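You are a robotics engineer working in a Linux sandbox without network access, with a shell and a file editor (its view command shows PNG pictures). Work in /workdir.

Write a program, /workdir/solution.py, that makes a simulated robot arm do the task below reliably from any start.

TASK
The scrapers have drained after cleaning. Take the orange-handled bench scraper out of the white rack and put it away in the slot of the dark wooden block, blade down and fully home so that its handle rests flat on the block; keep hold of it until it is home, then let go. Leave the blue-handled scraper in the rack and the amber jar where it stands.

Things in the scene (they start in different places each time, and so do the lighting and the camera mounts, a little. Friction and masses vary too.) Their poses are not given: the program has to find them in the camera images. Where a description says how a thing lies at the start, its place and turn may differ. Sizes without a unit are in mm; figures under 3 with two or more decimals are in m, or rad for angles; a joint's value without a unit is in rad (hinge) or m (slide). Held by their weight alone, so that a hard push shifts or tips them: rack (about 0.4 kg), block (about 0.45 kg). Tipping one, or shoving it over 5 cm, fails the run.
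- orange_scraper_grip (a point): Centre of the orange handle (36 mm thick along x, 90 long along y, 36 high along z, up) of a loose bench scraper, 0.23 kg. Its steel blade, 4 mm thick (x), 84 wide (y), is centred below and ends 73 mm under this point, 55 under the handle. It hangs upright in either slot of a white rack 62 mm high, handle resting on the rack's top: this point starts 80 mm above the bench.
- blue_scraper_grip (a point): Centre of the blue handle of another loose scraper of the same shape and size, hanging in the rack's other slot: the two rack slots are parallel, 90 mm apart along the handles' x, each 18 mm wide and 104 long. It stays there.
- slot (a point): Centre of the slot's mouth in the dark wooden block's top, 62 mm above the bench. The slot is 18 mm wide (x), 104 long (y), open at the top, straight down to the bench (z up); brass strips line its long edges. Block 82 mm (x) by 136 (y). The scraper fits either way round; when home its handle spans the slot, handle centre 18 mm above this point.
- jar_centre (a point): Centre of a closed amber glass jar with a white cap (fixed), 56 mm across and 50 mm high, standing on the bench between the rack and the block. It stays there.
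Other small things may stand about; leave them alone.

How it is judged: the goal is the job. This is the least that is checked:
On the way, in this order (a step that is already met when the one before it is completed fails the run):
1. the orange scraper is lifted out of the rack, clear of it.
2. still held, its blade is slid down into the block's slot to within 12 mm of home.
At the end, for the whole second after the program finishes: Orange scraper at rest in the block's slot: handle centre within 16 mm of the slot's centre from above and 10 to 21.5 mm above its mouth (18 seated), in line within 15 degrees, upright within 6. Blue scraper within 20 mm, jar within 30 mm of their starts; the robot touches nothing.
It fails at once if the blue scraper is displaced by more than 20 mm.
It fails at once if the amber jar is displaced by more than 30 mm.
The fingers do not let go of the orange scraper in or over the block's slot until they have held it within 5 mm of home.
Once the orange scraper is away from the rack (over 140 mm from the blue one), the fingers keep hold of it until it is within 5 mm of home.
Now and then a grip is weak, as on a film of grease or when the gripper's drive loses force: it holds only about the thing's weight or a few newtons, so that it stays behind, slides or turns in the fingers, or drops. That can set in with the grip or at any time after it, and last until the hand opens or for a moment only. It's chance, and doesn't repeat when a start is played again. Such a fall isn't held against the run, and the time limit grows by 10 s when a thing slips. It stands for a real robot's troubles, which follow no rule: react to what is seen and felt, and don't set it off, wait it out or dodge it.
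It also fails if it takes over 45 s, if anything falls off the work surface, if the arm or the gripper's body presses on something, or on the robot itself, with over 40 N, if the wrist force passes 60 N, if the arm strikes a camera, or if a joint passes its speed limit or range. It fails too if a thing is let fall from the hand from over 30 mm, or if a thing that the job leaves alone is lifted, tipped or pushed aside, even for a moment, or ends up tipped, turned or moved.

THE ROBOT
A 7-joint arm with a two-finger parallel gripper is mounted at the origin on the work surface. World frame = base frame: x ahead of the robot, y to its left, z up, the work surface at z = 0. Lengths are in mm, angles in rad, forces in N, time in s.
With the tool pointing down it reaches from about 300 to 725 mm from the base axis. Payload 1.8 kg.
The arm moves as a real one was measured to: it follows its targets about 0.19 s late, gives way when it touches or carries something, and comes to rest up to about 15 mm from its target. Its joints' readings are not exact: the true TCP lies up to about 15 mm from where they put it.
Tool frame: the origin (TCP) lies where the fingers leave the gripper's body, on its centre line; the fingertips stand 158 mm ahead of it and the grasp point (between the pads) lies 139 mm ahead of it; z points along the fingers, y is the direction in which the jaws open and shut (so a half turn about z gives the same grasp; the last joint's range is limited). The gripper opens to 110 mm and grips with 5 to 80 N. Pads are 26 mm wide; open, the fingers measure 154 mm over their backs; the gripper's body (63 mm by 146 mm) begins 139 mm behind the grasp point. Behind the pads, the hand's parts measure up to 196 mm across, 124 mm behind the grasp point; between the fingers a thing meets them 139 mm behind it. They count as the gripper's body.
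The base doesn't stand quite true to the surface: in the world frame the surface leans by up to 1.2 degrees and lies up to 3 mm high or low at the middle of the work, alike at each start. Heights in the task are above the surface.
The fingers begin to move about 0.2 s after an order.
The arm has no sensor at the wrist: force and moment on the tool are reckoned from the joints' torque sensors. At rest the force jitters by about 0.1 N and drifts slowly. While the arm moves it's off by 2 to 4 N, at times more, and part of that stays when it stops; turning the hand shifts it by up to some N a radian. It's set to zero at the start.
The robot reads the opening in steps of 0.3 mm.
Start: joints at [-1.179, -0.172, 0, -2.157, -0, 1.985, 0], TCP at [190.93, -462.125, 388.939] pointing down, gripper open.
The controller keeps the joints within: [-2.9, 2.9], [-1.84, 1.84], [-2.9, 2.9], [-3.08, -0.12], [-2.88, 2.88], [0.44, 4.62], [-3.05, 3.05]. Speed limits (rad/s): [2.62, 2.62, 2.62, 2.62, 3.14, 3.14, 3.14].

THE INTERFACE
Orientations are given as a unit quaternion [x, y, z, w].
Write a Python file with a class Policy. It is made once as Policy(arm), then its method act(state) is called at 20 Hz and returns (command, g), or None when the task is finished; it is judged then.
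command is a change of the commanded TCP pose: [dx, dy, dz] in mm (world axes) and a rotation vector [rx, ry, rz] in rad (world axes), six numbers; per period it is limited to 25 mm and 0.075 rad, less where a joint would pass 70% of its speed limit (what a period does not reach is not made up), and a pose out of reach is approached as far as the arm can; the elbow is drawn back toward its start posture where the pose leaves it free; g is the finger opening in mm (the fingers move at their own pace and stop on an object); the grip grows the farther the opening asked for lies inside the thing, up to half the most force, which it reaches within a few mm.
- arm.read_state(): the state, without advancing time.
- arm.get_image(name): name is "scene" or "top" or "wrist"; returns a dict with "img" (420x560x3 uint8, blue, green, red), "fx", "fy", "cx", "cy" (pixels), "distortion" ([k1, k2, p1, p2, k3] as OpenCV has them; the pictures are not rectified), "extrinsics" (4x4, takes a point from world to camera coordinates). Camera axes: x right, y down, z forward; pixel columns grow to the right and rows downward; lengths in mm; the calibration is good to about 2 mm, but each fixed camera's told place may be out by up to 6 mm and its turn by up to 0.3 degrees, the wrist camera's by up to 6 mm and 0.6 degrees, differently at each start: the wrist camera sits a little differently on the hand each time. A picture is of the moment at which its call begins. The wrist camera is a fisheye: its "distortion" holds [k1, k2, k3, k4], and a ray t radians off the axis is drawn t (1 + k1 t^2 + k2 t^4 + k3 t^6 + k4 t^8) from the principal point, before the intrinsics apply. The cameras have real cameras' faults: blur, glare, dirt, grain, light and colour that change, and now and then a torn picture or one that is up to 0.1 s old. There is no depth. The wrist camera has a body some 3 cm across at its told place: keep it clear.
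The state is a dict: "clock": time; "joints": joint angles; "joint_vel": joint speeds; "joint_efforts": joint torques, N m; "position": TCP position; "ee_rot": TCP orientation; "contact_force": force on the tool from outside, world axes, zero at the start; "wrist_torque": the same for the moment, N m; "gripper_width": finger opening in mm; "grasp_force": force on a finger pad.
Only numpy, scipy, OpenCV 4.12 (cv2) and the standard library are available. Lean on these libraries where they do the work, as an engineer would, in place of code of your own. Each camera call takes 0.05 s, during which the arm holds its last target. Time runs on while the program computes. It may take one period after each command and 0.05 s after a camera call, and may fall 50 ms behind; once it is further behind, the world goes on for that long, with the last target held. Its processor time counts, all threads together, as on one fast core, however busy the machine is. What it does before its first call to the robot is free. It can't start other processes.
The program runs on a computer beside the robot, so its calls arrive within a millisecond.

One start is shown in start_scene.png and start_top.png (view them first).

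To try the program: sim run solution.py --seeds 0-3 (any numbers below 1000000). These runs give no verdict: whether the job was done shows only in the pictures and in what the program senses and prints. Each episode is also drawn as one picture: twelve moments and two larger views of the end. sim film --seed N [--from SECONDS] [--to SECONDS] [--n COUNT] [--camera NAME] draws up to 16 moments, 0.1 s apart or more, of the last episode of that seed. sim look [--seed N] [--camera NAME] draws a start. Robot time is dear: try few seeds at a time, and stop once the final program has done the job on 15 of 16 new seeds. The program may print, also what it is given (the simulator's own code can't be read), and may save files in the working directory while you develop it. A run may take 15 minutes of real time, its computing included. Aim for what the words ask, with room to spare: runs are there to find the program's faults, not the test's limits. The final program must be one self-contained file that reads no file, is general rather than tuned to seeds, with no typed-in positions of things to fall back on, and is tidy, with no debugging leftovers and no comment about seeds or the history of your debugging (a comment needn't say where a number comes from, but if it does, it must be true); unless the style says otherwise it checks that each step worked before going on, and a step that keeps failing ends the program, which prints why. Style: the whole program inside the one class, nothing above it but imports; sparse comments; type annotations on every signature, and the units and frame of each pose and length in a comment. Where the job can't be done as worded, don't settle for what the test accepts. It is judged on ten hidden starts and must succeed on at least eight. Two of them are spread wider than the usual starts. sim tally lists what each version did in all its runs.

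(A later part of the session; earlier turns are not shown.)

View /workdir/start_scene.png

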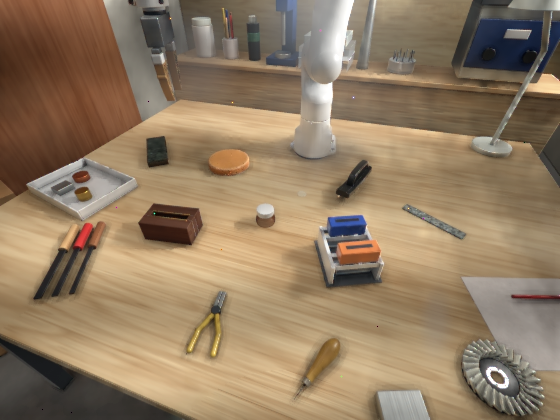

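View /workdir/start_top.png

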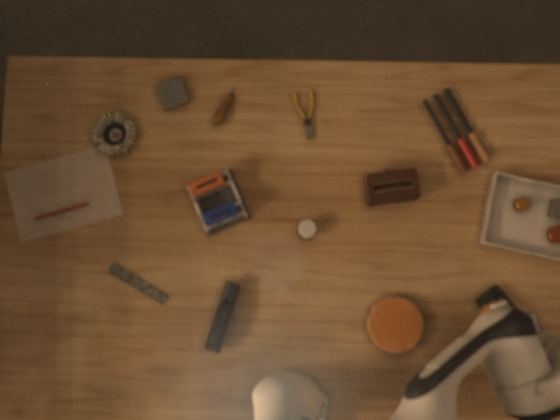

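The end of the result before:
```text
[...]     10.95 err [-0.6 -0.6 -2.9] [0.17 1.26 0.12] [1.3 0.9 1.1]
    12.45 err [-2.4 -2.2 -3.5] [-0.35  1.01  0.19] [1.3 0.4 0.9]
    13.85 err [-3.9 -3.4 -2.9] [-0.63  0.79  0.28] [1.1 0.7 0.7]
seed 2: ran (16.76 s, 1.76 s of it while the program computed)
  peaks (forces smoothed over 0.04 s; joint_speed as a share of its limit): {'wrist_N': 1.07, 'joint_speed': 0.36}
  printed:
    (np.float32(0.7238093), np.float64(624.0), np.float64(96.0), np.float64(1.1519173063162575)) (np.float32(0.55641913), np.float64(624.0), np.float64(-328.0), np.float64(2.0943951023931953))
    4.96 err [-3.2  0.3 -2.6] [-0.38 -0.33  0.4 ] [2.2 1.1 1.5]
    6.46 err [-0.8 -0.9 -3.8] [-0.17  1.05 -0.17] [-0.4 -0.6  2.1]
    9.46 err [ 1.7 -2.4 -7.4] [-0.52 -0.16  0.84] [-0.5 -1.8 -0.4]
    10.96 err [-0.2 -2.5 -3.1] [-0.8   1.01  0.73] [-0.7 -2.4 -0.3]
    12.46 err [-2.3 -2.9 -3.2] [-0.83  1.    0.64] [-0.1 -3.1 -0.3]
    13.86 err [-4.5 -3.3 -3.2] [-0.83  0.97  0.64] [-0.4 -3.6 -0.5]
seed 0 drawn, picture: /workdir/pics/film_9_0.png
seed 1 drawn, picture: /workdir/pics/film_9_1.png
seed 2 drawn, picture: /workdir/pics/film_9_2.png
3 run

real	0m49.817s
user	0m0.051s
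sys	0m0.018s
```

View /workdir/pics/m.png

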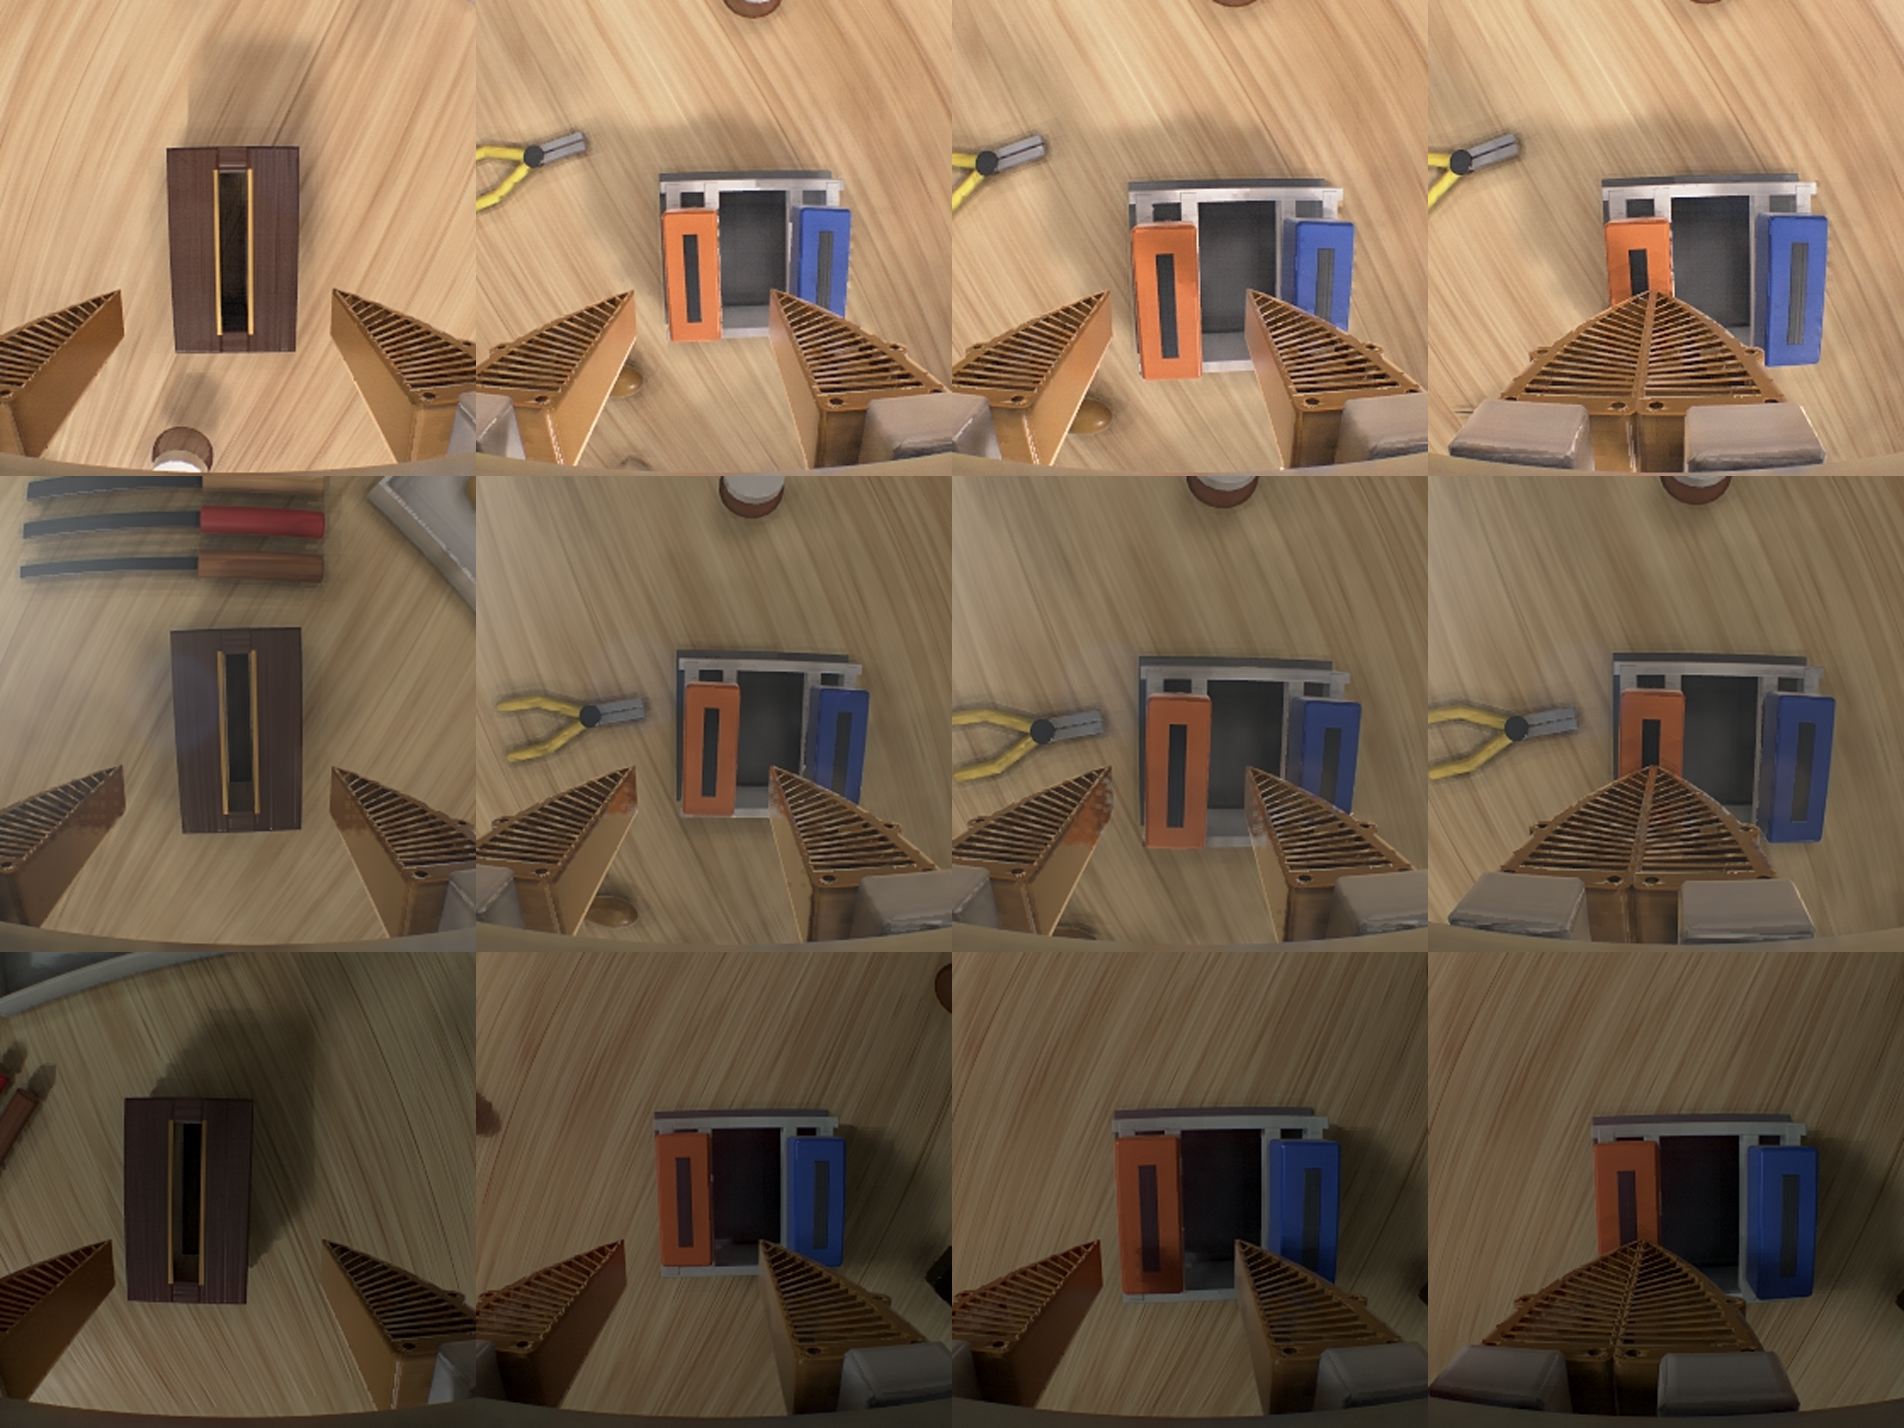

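```bash
cd /workdir; cat > dev/m2.py <<'E'
import pickle,glob,cv2,numpy as np
from scipy.spatial.transform import Rotation as R
def proj(c,P):
    r=np.hypot(P[...,0],P[...,1]);t=np.arctan2(r,P[...,2]);k=c['distortion']
    d=t*(1+k[0]*t**2+k[1]*t**4+k[2]*t**6+k[3]*t**8)/np.maximum(r,1e-9)
    return (P[...,0]*d*c['fx']+c['cx']).astype('f'),(P[...,1]*d*c['fy']+c['cy']).astype('f')
def T(st):
    T=np.eye(4);T[:3,:3]=R.from_quat(st['ee_rot']).as_matrix();T[:3,3]=st['position'];return T
if __name__=='__main__':
  rows=[]
  for f in sorted(glob.glob('data/p1_*'))[:2]:
    log,p=pickle.load(open(f,'rb'));row=[]
    for i,z in ((2,62),(4,98)):
        _,st,c,_=p[i]
        X,Y=np.meshgrid(np.arange(90,-90,-.25),np.arange(-60,60,.25),indexing='ij')
        P=np.stack([X,Y,0*X+st['position'][2]-z,0*X+1],-1)@(c['extrinsics']@T(st)).T
        row.append(cv2.remap(c['img'],*proj(c,P),cv2.INTER_CUBIC))
    rows+=row
  cv2.imwrite('pics/m.png',np.hstack(rows))
  ims=[pickle.load(open(f,'rb'))[1][i][2]['img'] for f in sorted(glob.glob('data/p1_*'))[:2] for i in (1,)]
  cv2.imwrite('pics/m2.png',np.vstack([cv2.resize(i[210:350,40:500],None,fx=4,fy=4,interpolation=cv2.INTER_CUBIC) for i in ims]))
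E
python3 dev/m2.py
```

View /workdir/pics/m.png

View /workdir/pics/m2.png

View /workdir/pics/film_9_0.png

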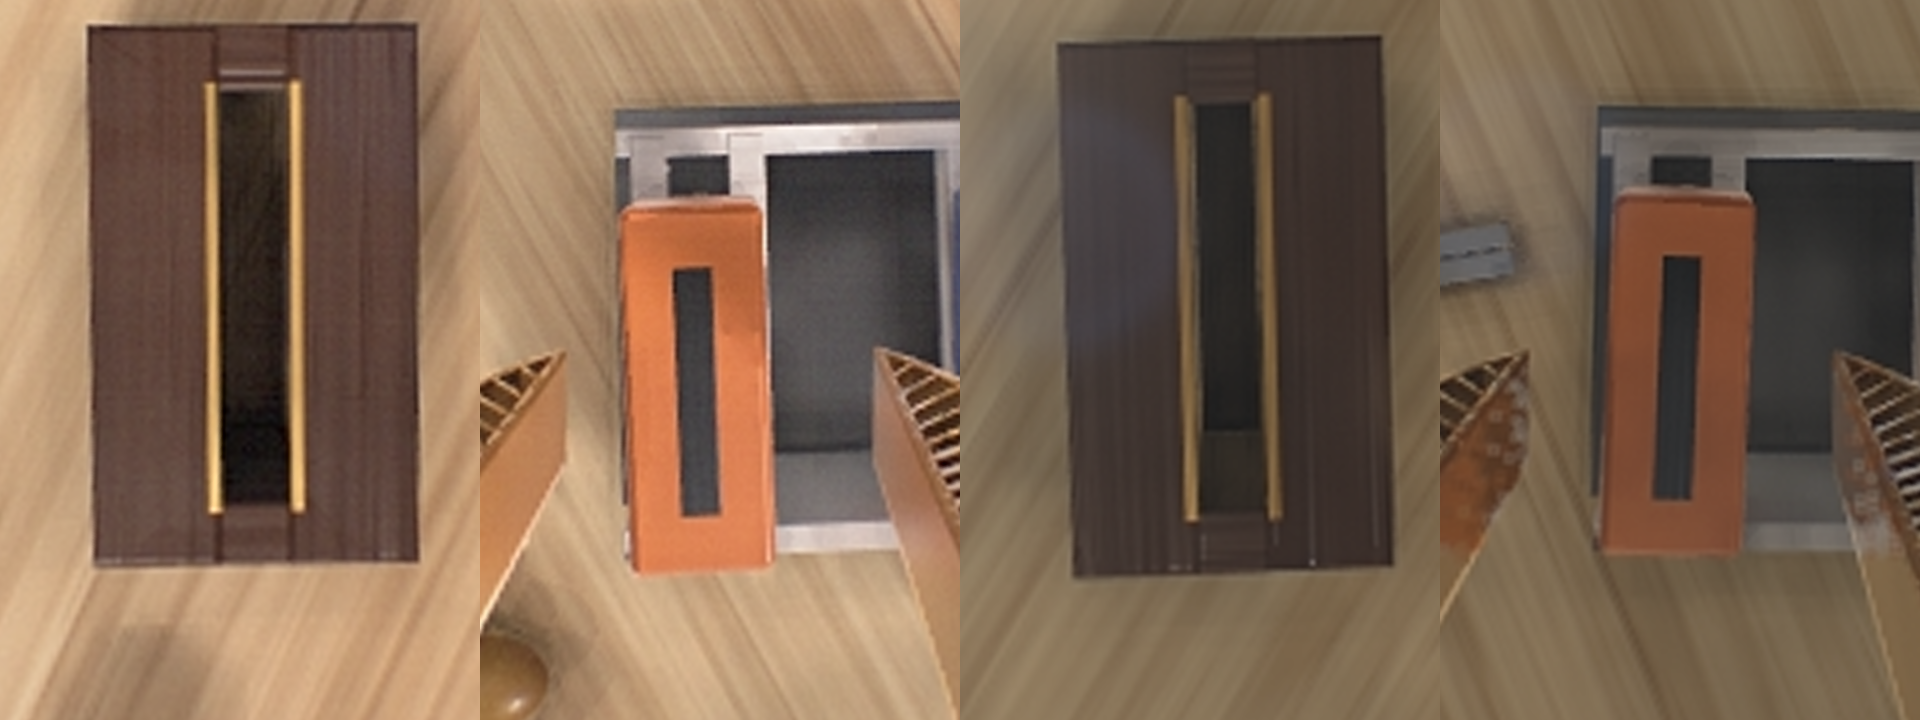

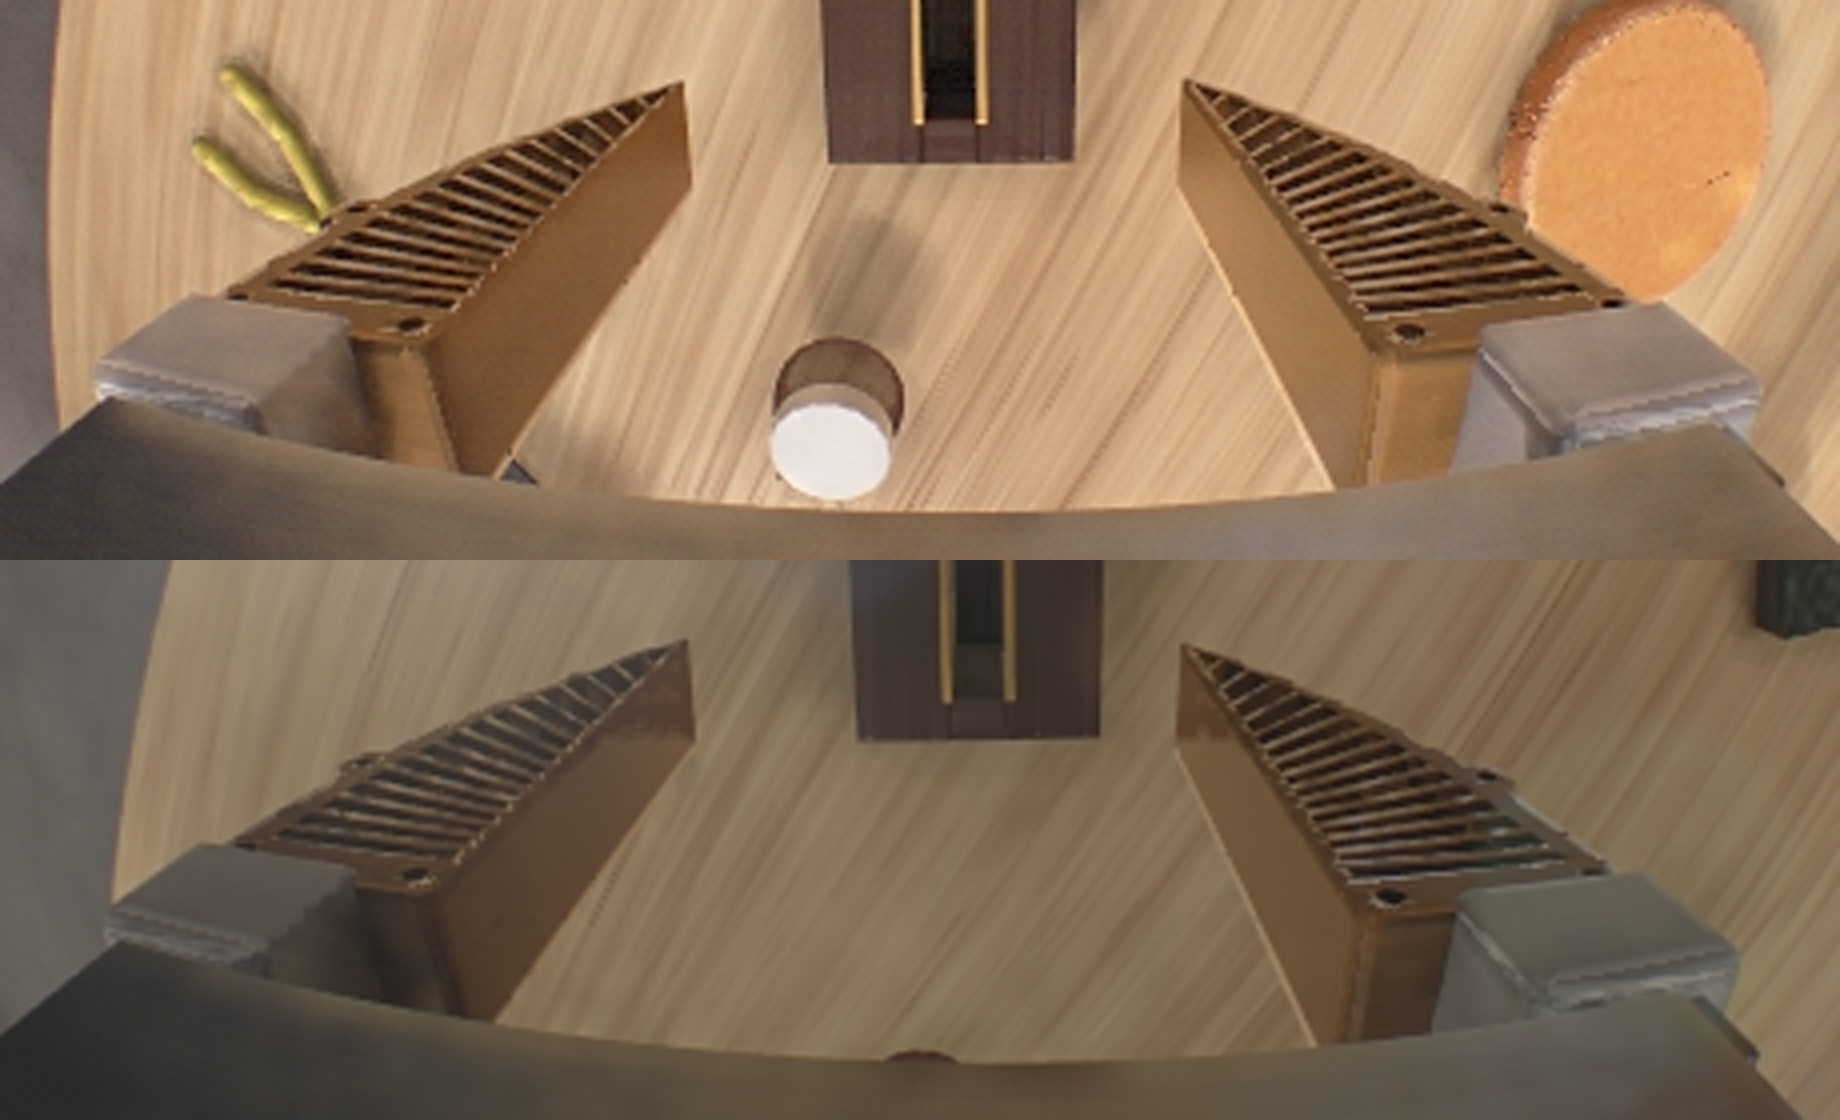

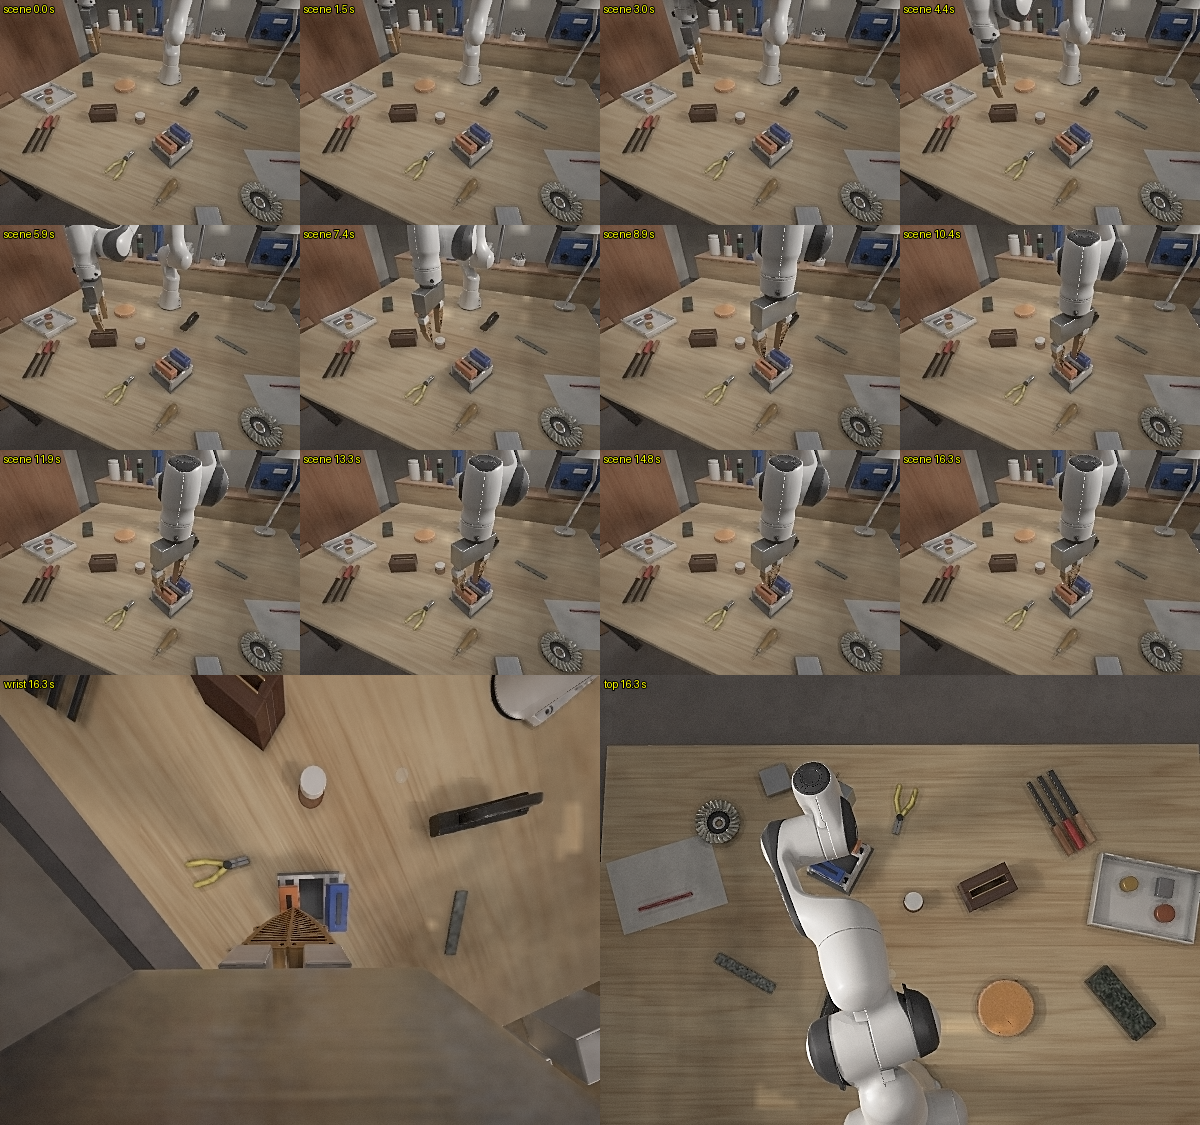

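```bash
cd /workdir; cat > dev/m3.py <<'E'
import sys;sys.path.insert(0,'dev')
from m2 import *
out=[]
for f in sorted(glob.glob('data/start_*')):
    d=pickle.load(open(f,'rb'));c=d['wrist'][0];E=c['extrinsics']@T(d['st']);w=d['st']['gripper_width']/2
    im=cv2.resize(c['img'][210:350,80:460],None,fx=5,fy=5,interpolation=cv2.INTER_CUBIC);im=cv2.convertScaleAbs(im,alpha=140/np.median(im))
    for s in (1,-1):
        for a,b in (((13,w,158),(-13,w,158)),((13,w,158),(13,w,60)),((-13,w,158),(-13,w,60)),((13,w,158),(13,w+22,90))):
            P=np.linspace(a,b,15)*[1,s,1];u,v=proj(c,P@E[:3,:3].T+E[:3,3])
            for x,y in zip(u,v):cv2.circle(im,(int((x-80+.5)*5),int((y-210+.5)*5)),3,(0,255,0),-1)
    out.append(cv2.resize(im,None,fx=.5,fy=.5,interpolation=cv2.INTER_AREA))
cv2.imwrite('pics/m.png',np.vstack([np.hstack(out[i:i+2]) for i in (0,2,4)]))
E
python3 dev/m3.py
```

View /workdir/pics/m.png

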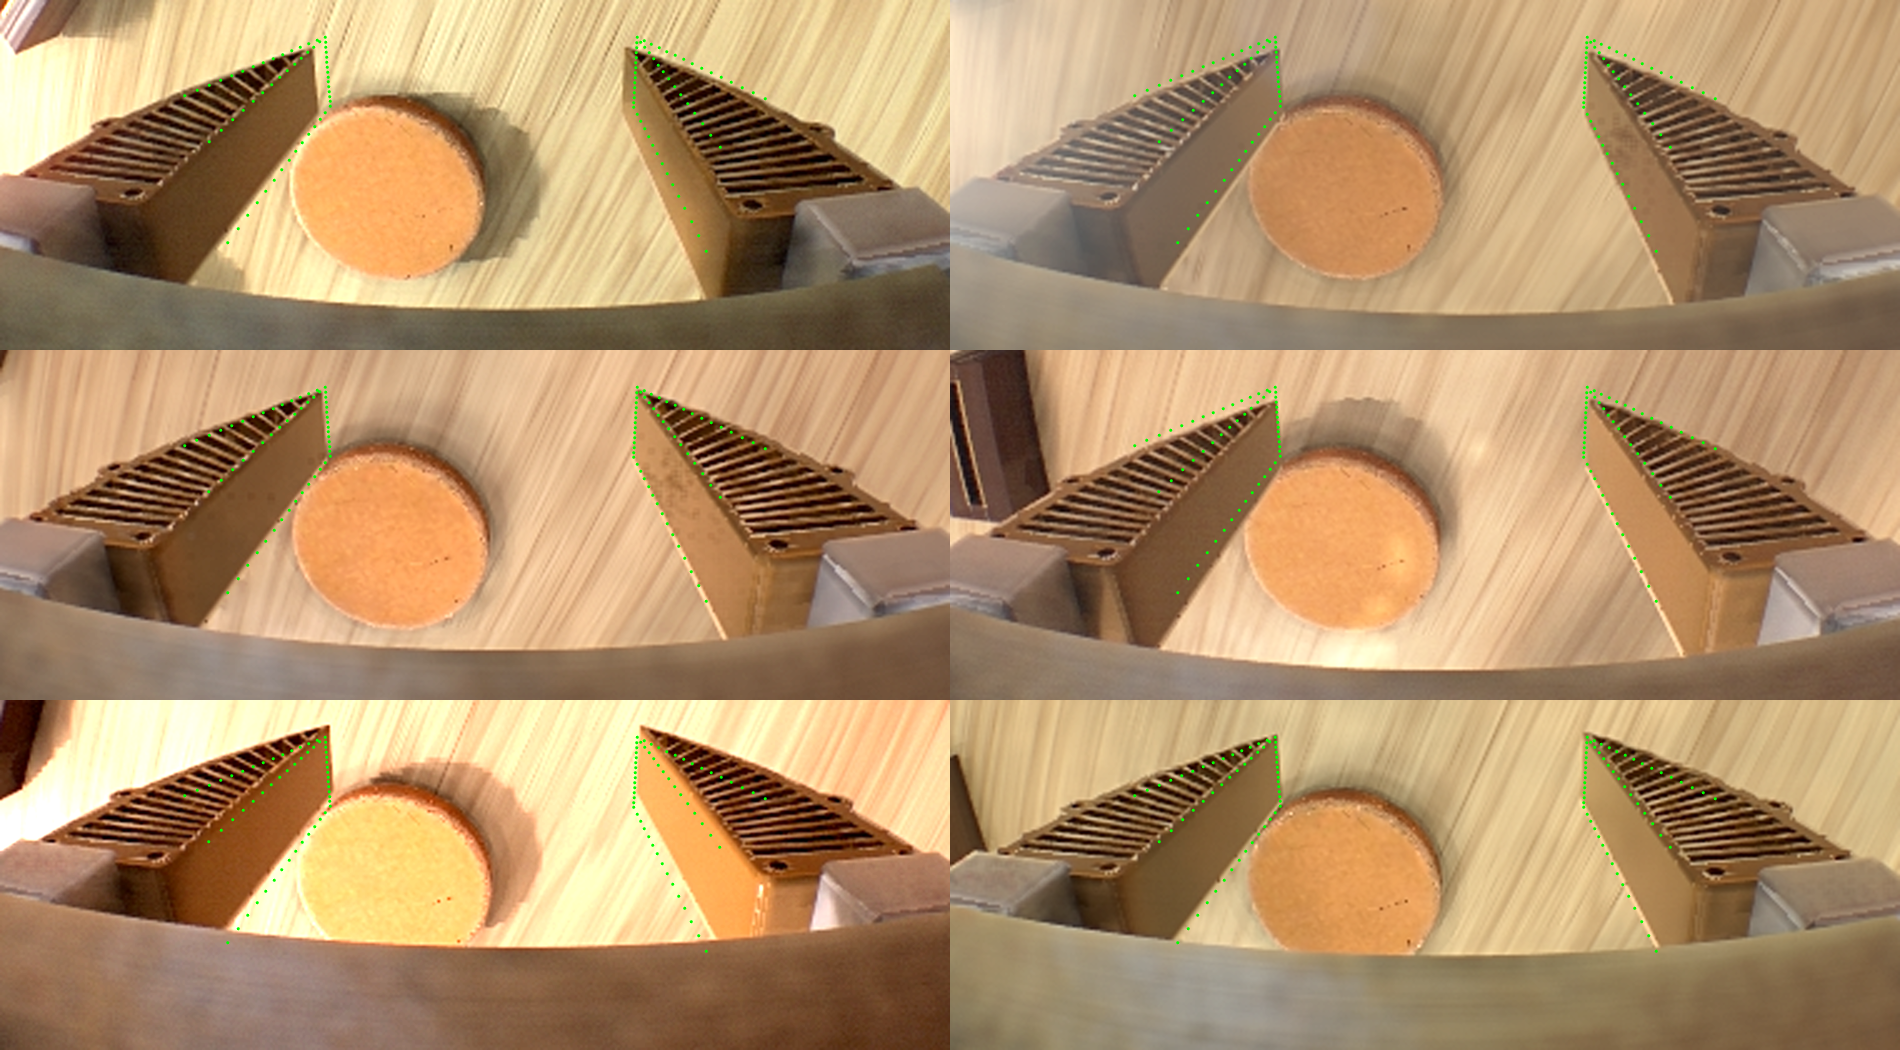

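```bash
cd /workdir; cat > dev/dyn.py <<'E'
import pickle,glob,numpy as np
from scipy.spatial.transform import Rotation as R
np.set_printoptions(precision=1,suppress=True,linewidth=200)
log,p=pickle.load(open(sorted(glob.glob('data/p1_*'))[0],'rb'))
for i in range(5,len(log),3):
    st=log[i][0]
    print('%.2f'%st['clock'],log[i][1],[ (st['position']-log[i-k][1]) for k in (3,4)],np.degrees((R.from_quat(st['ee_rot'])*R.from_quat(log[i-3][2]).inv()).as_rotvec()),st['contact_force'],round(st['gripper_width'],1),round(st['grasp_force'],1))
E
python3 dev/dyn.py
```

```text
1.94 [ 204.4 -452.8  386. ] [array([-1.5, -1.3,  0.4]), array([ 0.2, -0.1,  0.1])] [-0.   0.   0.1] [-0.5 -0.2  0. ] 110.2 0.0
2.09 [ 223.4 -439.3  382.8] [array([-5.7, -5.4,  0.9]), array([-1. , -2.1,  0.1])] [0.1 0.2 0.4] [-2.2 -0.6 -0.8] 109.9 0.0
2.24 [ 248.9 -421.2  378.4] [array([-7.1, -8.4,  0.3]), array([ 0. , -3.3, -0.9])] [0.4 0.6 0.7] [-3.  -0.3 -0.7] 109.9 0.0
2.39 [ 279.4 -399.5  373.2] [array([ -6.2, -10. ,  -0.6]), array([ 3. , -3.5, -2.1])] [0.7 1.  0.9] [-2.8 -0.7 -1.6] 109.9 0.0
2.54 [ 313.4 -375.4  367.4] [array([ -4.9, -10.3,  -0.9]), array([ 5.7, -2.8, -2.7])] [0.7 1.2 1. ] [-2.1 -0.9 -0.7] 109.9 0.0
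2.69 [ 349.3 -349.8  361.2] [array([-5.2, -9. ,  0. ]), array([ 6.4, -0.8, -2. ])] [0.5 1.2 1.1] [-1.9 -1.1 -0.9] 109.9 0.0
2.84 [ 385.8 -323.9  355. ] [array([-7.4, -6.2,  2.5]), array([4.8, 2.4, 0.5])] [0.2 1.1 1.1] [-2.1 -1.  -0.6] 109.9 0.0
2.99 [ 421.3 -298.7  348.9] [array([-10.4,  -3.2,   3.3]), array([1.7, 5.4, 1.2])] [-0.3  1.   1.2] [-1.4  0.3 -0.5] 109.9 0.0
3.14 [ 454.2 -275.3  343.3] [array([-13.9,   0. ,   1.6]), array([-2.3,  8.3, -0.4])] [-0.3  0.8  1.1] [-1.3 -1.6 -1.3] 109.9 0.0
3.29 [ 483.2 -254.7  338.3] [array([-15.3,   2.1,   1.2]), array([-4.7,  9.6, -0.6])] [-0.   0.5  0.9] [-1.9 -0.  -0. ] 109.9 0.0
3.44 [ 506.7 -238.   334.3] [array([-15.2,   3.3,   1.4]), array([-6.1,  9.8, -0.2])] [0.4 0.2 0.7] [-2.7 -0.1 -0.4] 109.9 0.0
3.59 [ 523.3 -226.2  331.5] [array([-14.5,   3.5,   1.2]), array([-7.4,  8.6, -0.1])] [0.6 0.2 0.7] [-2.2  1.2 -0.7] 109.9 0.0
3.74 [ 531.4 -220.4  330.1] [array([-12.4,   3.7,   0.2]), array([-7.8,  7.1, -0.6])] [0.7 0.2 0.6] [-2.1  0.5 -1.4] 109.9 0.0
3.89 [ 532. -220.  330.] [array([-8.7,  4.9, -1.2]), array([-7. ,  6.1, -1.5])] [0.8 0.1 0.7] [-1.5 -0.1 -0.7] 109.9 0.0
4.04 [ 532. -220.  330.] [array([-5.2,  5.2, -2.3]), array([-5.2,  5.2, -2.3])] [0.9 0.1 0.6] [-2.4  0.9 -0.3] 109.9 0.0
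4.19 [ 532. -220.  330.] [array([-5. ,  3. , -2.2]), array([-5. ,  3. , -2.2])] [0.8 0.1 0.4] [-2.1  1.5 -0.5] 109.9 0.0
4.34 [ 532. -220.  330.] [array([-5.1,  1.9, -1.9]), array([-5.1,  1.9, -1.9])] [0.8 0.1 0.3] [-1.4  1.6 -1. ] 109.9 0.0
4.49 [ 532. -220.  330.] [array([-5.,  2., -2.]), array([-5.,  2., -2.])] [0.7 0.1 0.3] [-1.4  1.7 -1. ] 109.9 0.0
4.74 [ 532. -220.  329.] [array([-4.8,  2.1, -2.1]), array([-4.8,  2.1, -2.1])] [0.6 0.2 0.3] [-1.5  1.5 -0.8] 109.9 0.0
4.89 [ 532. -220.  317.] [array([-4.8,  2.1, -1.5]), array([-4.8,  2.1, -2.5])] [0.6 0.2 0.3] [-1.3  1.6 -0.5] 109.9 0.0
5.04 [ 532.  -220.   298.8] [array([-3.8,  1.6,  5.7]), array([-3.8,  1.6,  0.6])] [0.7 0.3 0.3] [-1.4  0.7  1.2] 109.9 0.0
5.19 [ 532.  -220.   283.7] [array([-1.9,  1. ,  9.3]), array([-1.9,  1. ,  3.1])] [0.9 0.2 0.3] [-2.1 -0.8  2. ] 109.9 0.0
5.34 [ 532. -220.  280.] [array([-1.4,  0.8,  5.5]), array([-1.4,  0.8,  1.4])] [1.2 0.4 0.3] [-1.2  0.7 -0.4] 109.9 0.0
5.49 [ 532. -220.  280.] [array([-1.1,  0.7, -1.5]), array([-1.1,  0.7, -1.5])] [1.3 0.7 0.3] [-0.8 -0.1  0. ] 109.9 0.0
5.64 [ 532. -220.  280.] [array([-0.6,  0.5, -2.6]), array([-0.6,  0.5, -2.6])] [1.2 0.6 0.3] [-1.1  0.2  0.1] 109.9 0.0
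5.79 [ 532. -220.  280.] [array([-0.4,  0.6, -2.6]), array([-0.4,  0.6, -2.6])] [1.2 0.6 0.3] [-1.1  0.1  0.3] 109.9 0.0
5.94 [ 532. -220.  280.] [array([-0.3,  0.5, -2.7]), array([-0.3,  0.5, -2.7])] [1.1 0.6 0.3] [-1.   0.2  0. ] 109.9 0.0
6.09 [ 532. -220.  280.] [array([-0.4,  0.4, -2.8]), array([-0.4,  0.4, -2.8])] [1.  0.7 0.3] [-0.9  0.5 -0.1] 109.9 0.0
6.34 [ 534.  -213.9  280.8] [array([-0.3,  0.4, -3. ]), array([-0.3,  0.4, -3. ])] [0.9 0.7 0.3] [-0.7  0.4 -0.3] 109.9 0.0
6.49 [ 539.5 -196.9  283. ] [array([-1. , -2.5, -3.8]), array([ 0. ,  0.8, -3.4])] [0.9 0.7 0.6] [-1.4 -1.4 -0.2] 84.3 0.0
6.64 [ 548.  -170.9  286.5] [array([-1.5, -6.5, -5.9]), array([ 0.7,  0.2, -5. ])] [0.9 0.7 1. ] [-1.6 -1.4 -0.5] 70.7 0.0
6.79 [ 558.8 -137.9  290.8] [array([-1.3, -8.5, -7.8]), array([ 1.8,  1. , -6.5])] [0.8 0.6 1.5] [-1.9 -1.3 -1.1] 69.9 0.0
6.94 [571.2 -99.8 295.8] [array([-1.3, -8.4, -8.6]), array([ 2.5,  3.3, -7. ])] [0.7 0.3 1.9] [-0.8 -1.2 -0.3] 69.9 0.0
7.09 [584.7 -58.4 301.3] [array([-1.4, -7.5, -8.3]), array([ 2.9,  5.7, -6.6])] [ 0.7 -0.3  2.3] [-0.3 -0.7 -0.9] 69.9 0.0
7.24 [598.6 -15.8 306.9] [array([-4.5, -6.3, -5.9]), array([ 0. ,  7.7, -4. ])] [ 0.8 -0.5  2.5] [ 2.4 -0.9 -2.3] 69.9 0.0
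7.39 [612.4  26.2 312.4] [array([-8.5, -5.7, -2.3]), array([-3.8,  8.5, -0.4])] [ 0.8 -0.7  2.6] [ 1.8 -2.  -0.7] 69.9 0.0
7.54 [625.2  65.7 317.6] [array([-11.1,  -5.7,  -0.5]), array([-6.6,  8.1,  1.4])] [ 0.8 -0.7  2.7] [ 2.8 -1.  -0.8] 69.9 0.0
7.69 [636.6 100.6 322.2] [array([-12.5,  -5.8,  -0.4]), array([-8.3,  6.9,  1.3])] [ 0.8 -0.6  2.6] [ 3.1 -1.6 -0.8] 69.9 0.0
7.84 [645.9 129.2 325.9] [array([-12.9,  -5.2,  -0.9]), array([-9.3,  5.8,  0.5])] [ 0.9 -0.5  2.5] [ 3.3 -2.5 -0.3] 69.9 0.0
7.99 [652.5 149.4 328.6] [array([-12.6,  -3.4,  -1.3]), array([-9.7,  5.3, -0.2])] [ 1.1 -0.4  2.3] [ 2.9 -3.3 -0.6] 69.9 0.0
8.14 [655.8 159.3 329.9] [array([-11.3,  -1.5,  -1.7]), array([-9.4,  4.1, -1. ])] [ 1.1 -0.3  2. ] [ 3.5 -2.1 -0.3] 69.9 0.0
8.29 [656. 160. 330.] [array([-8.8,  0.3, -2.3]), array([-8.1,  2.4, -2. ])] [ 1.1 -0.2  1.5] [ 2.6 -3.2  0.3] 69.9 0.0
8.44 [656. 160. 330.] [array([-5.6,  1.4, -2.8]), array([-5.6,  1.4, -2.8])] [ 1.  -0.1  0.9] [ 1.8 -3.2  0.6] 69.9 0.0
8.59 [656. 160. 330.] [array([-3.9, -1.1, -3.1]), array([-3.9, -1.1, -3.1])] [ 0.8 -0.1  0.7] [ 2.6 -2.4  0. ] 69.9 0.0
8.74 [656. 160. 330.] [array([-3.3, -2.4, -2.8]), array([-3.3, -2.4, -2.8])] [ 0.6 -0.1  0.6] [ 2.6 -2.2 -0. ] 69.9 0.0
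8.89 [656. 160. 330.] [array([-3.1, -2.3, -2.7]), array([-3.1, -2.3, -2.7])] [ 0.4 -0.2  0.6] [ 2.5 -1.9  0. ] 69.9 0.0
9.14 [656. 160. 329.] [array([-3. , -2.1, -2.9]), array([-3. , -2.1, -2.9])] [ 0.1 -0.3  0.6] [ 2.3 -2.1  0. ] 69.9 0.0
9.29 [656. 160. 317.] [array([-3. , -2.3, -2.3]), array([-3. , -2.3, -3.3])] [ 0.  -0.2  0.6] [ 2.7 -2.3  0.7] 69.9 0.0
9.44 [656.  160.  298.8] [array([-3. , -2.6,  4.2]), array([-3. , -2.6, -1. ])] [-0.2  0.2  0.5] [ 2.7 -2.7  1.5] 69.9 0.0
9.59 [656.  160.  283.7] [array([-2.1, -2.5,  8. ]), array([-2.1, -2.5,  1.8])] [-0.3  0.7  0.5] [ 3.1 -3.2  1.1] 69.9 0.0
9.74 [656. 160. 280.] [array([-1.1, -2.2,  4.5]), array([-1.1, -2.2,  0.4])] [-0.4  0.9  0.5] [ 3.5 -4.  -0.3] 69.9 0.0
9.89 [656. 160. 280.] [array([-0.7, -2.2, -2.6]), array([-0.7, -2.2, -2.6])] [-0.5  1.1  0.5] [ 3.4 -4.2  0.4] 69.9 0.0
10.04 [656. 160. 280.] [array([-0.3, -2.3, -3.5]), array([-0.3, -2.3, -3.5])] [-0.6  1.1  0.5] [ 3.  -4.   1.1] 69.9 0.0
10.19 [656. 160. 280.] [array([-0.1, -2.3, -3.5]), array([-0.1, -2.3, -3.5])] [-0.7  1.   0.5] [ 3.3 -3.6  1.4] 69.9 0.0
10.34 [656. 160. 280.] [array([-0. , -2.3, -3.6]), array([-0. , -2.3, -3.6])] [-0.8  1.   0.5] [ 3.2 -3.8  1.2] 69.9 0.0
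10.49 [656. 160. 280.] [array([-0. , -2.3, -3.6]), array([-0. , -2.3, -3.6])] [-0.8  0.9  0.5] [ 3.1 -3.7  1. ] 69.9 0.0
10.74 [656.3 160.3 280. ] [array([-0. , -2.3, -3.7]), array([-0. , -2.3, -3.7])] [-0.8  0.9  0.4] [ 3.3 -3.7  1.3] 69.9 0.0
10.89 [657. 161. 280.] [array([-0.3, -2.5, -3.8]), array([-0.2, -2.3, -3.8])] [-0.8  0.9  0.4] [ 3.2 -3.7  1.5] 69.9 0.0
11.04 [657.7 161.7 280. ] [array([-1.1, -2.8, -3.8]), array([-0.9, -2.5, -3.8])] [-0.8  0.9  0.4] [ 3.3 -3.8  1. ] 69.9 0.0
11.19 [658. 162. 280.] [array([-1.9, -2.9, -3.9]), array([-1.7, -2.7, -3.9])] [-0.8  0.9  0.4] [ 3.2 -4.1  0.7] 69.9 0.0
11.34 [658. 162. 280.] [array([-2.3, -2.8, -3.9]), array([-2.3, -2.8, -3.9])] [-0.8  0.9  0.3] [ 3.  -4.2  0.3] 69.9 0.0
11.49 [658. 162. 280.] [array([-2.3, -2.7, -4. ]), array([-2.3, -2.7, -4. ])] [-0.9  0.9  0.3] [ 3.  -4.3  0.5] 69.9 0.0
11.64 [658. 162. 280.] [array([-2.3, -2.8, -4. ]), array([-2.3, -2.8, -4. ])] [-0.9  0.9  0.2] [ 2.9 -4.2  0.5] 69.9 0.0
11.79 [658. 162. 280.] [array([-2.3, -2.8, -4.1]), array([-2.3, -2.8, -4.1])] [-0.9  0.9  0.2] [ 3.3 -4.2  0.2] 69.9 0.0
11.94 [658. 162. 280.] [array([-2.3, -2.8, -4.1]), array([-2.3, -2.8, -4.1])] [-0.9  0.9  0.2] [ 3.3 -4.   0.4] 69.9 0.0
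12.09 [658.1 162.1 280. ] [array([-2.3, -2.8, -4.1]), array([-2.3, -2.8, -4.1])] [-0.9  0.9  0.1] [ 3.4 -4.2  0.5] 69.9 0.0
12.24 [658.8 162.8 280. ] [array([-2.5, -2.8, -4.1]), array([-2.4, -2.7, -4.1])] [-0.9  0.9  0.1] [ 3.3 -4.2  0.3] 69.9 0.0
12.39 [659.5 163.5 280. ] [array([-3.2, -3.1, -4.2]), array([-2.9, -2.9, -4.2])] [-0.9  0.9  0.1] [ 3.2 -4.2  0.4] 69.9 0.0
12.54 [660. 164. 280.] [array([-3.9, -3.3, -4. ]), array([-3.7, -3.1, -4. ])] [-0.9  0.9  0.1] [ 3.4 -4.3  0.1] 69.9 0.0
12.69 [660. 164. 280.] [array([-4.2, -3.3, -3.6]), array([-4.1, -3.2, -3.6])] [-0.9  0.9  0.1] [ 3.4 -4.2 -0.1] 69.9 0.0
12.84 [660. 164. 280.] [array([-4.2, -3.1, -3.4]), array([-4.2, -3.1, -3.4])] [-0.9  0.8  0.1] [ 3.6 -4.  -0.1] 69.9 0.0
12.99 [660. 164. 280.] [array([-4.1, -3.2, -3.4]), array([-4.1, -3.2, -3.4])] [-0.9  0.8  0.1] [ 3.6 -4.1 -0. ] 69.9 0.0
13.14 [660. 164. 280.] [array([-4.1, -3.2, -3.4]), array([-4.1, -3.2, -3.4])] [-0.9  0.8  0.1] [ 3.7 -4.1 -0.1] 69.9 0.0
13.29 [660. 164. 280.] [array([-4.1, -3.2, -3.4]), array([-4.1, -3.2, -3.4])] [-0.9  0.8  0. ] [ 3.5 -4.1 -0.2] 69.9 0.0
13.44 [660. 164. 280.] [array([-4.1, -3.2, -3.4]), array([-4.1, -3.2, -3.4])] [-0.9  0.8  0. ] [ 3.4 -4.  -0.2] 69.9 0.0
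13.59 [660. 164. 280.] [array([-4.1, -3.2, -3.4]), array([-4.1, -3.2, -3.4])] [-0.9  0.8  0. ] [ 3.5 -4.1 -0.1] 69.9 0.0
13.74 [660. 164. 280.] [array([-4.1, -3.2, -3.4]), array([-4.1, -3.2, -3.4])] [-0.9  0.8 -0. ] [ 3.6 -4.2 -0.1] 24.5 0.0
13.89 [660. 164. 280.] [array([-4.1, -3.2, -3.4]), array([-4.1, -3.2, -3.4])] [-0.9  0.8 -0. ] [ 3.6 -4.  -0.2] 1.1 0.0
14.04 [660. 164. 280.] [array([-4.1, -3.2, -3.4]), array([-4.1, -3.2, -3.4])] [-0.9  0.8 -0. ] [ 3.4 -4.  -0.1] 0.5 0.0
14.19 [660. 164. 280.] [array([-4.1, -3.1, -3.4]), array([-4.1, -3.1, -3.4])] [-0.9  0.8 -0.1] [ 3.4 -4.1 -0.1] 0.5 0.0
14.34 [660. 164. 280.] [array([-4.1, -3.1, -3.4]), array([-4.1, -3.1, -3.4])] [-0.9  0.8 -0.1] [ 3.3 -4.1 -0.1] 0.5 0.0
14.49 [660. 164. 280.] [array([-4.1, -3.1, -3.4]), array([-4.1, -3.1, -3.4])] [-0.9  0.8 -0.1] [ 3.5 -4.1 -0.1] 0.5 0.0
14.64 [660. 164. 280.] [array([-4.1, -3.1, -3.4]), array([-4.1, -3.1, -3.4])] [-0.9  0.8 -0.1] [ 3.4 -4.2 -0.2] 0.5 0.0
14.79 [660. 164. 280.] [array([-4.1, -3.1, -3.4]), array([-4.1, -3.1, -3.4])] [-0.9  0.8 -0.1] [ 3.4 -4.1 -0.2] 0.5 0.0
```

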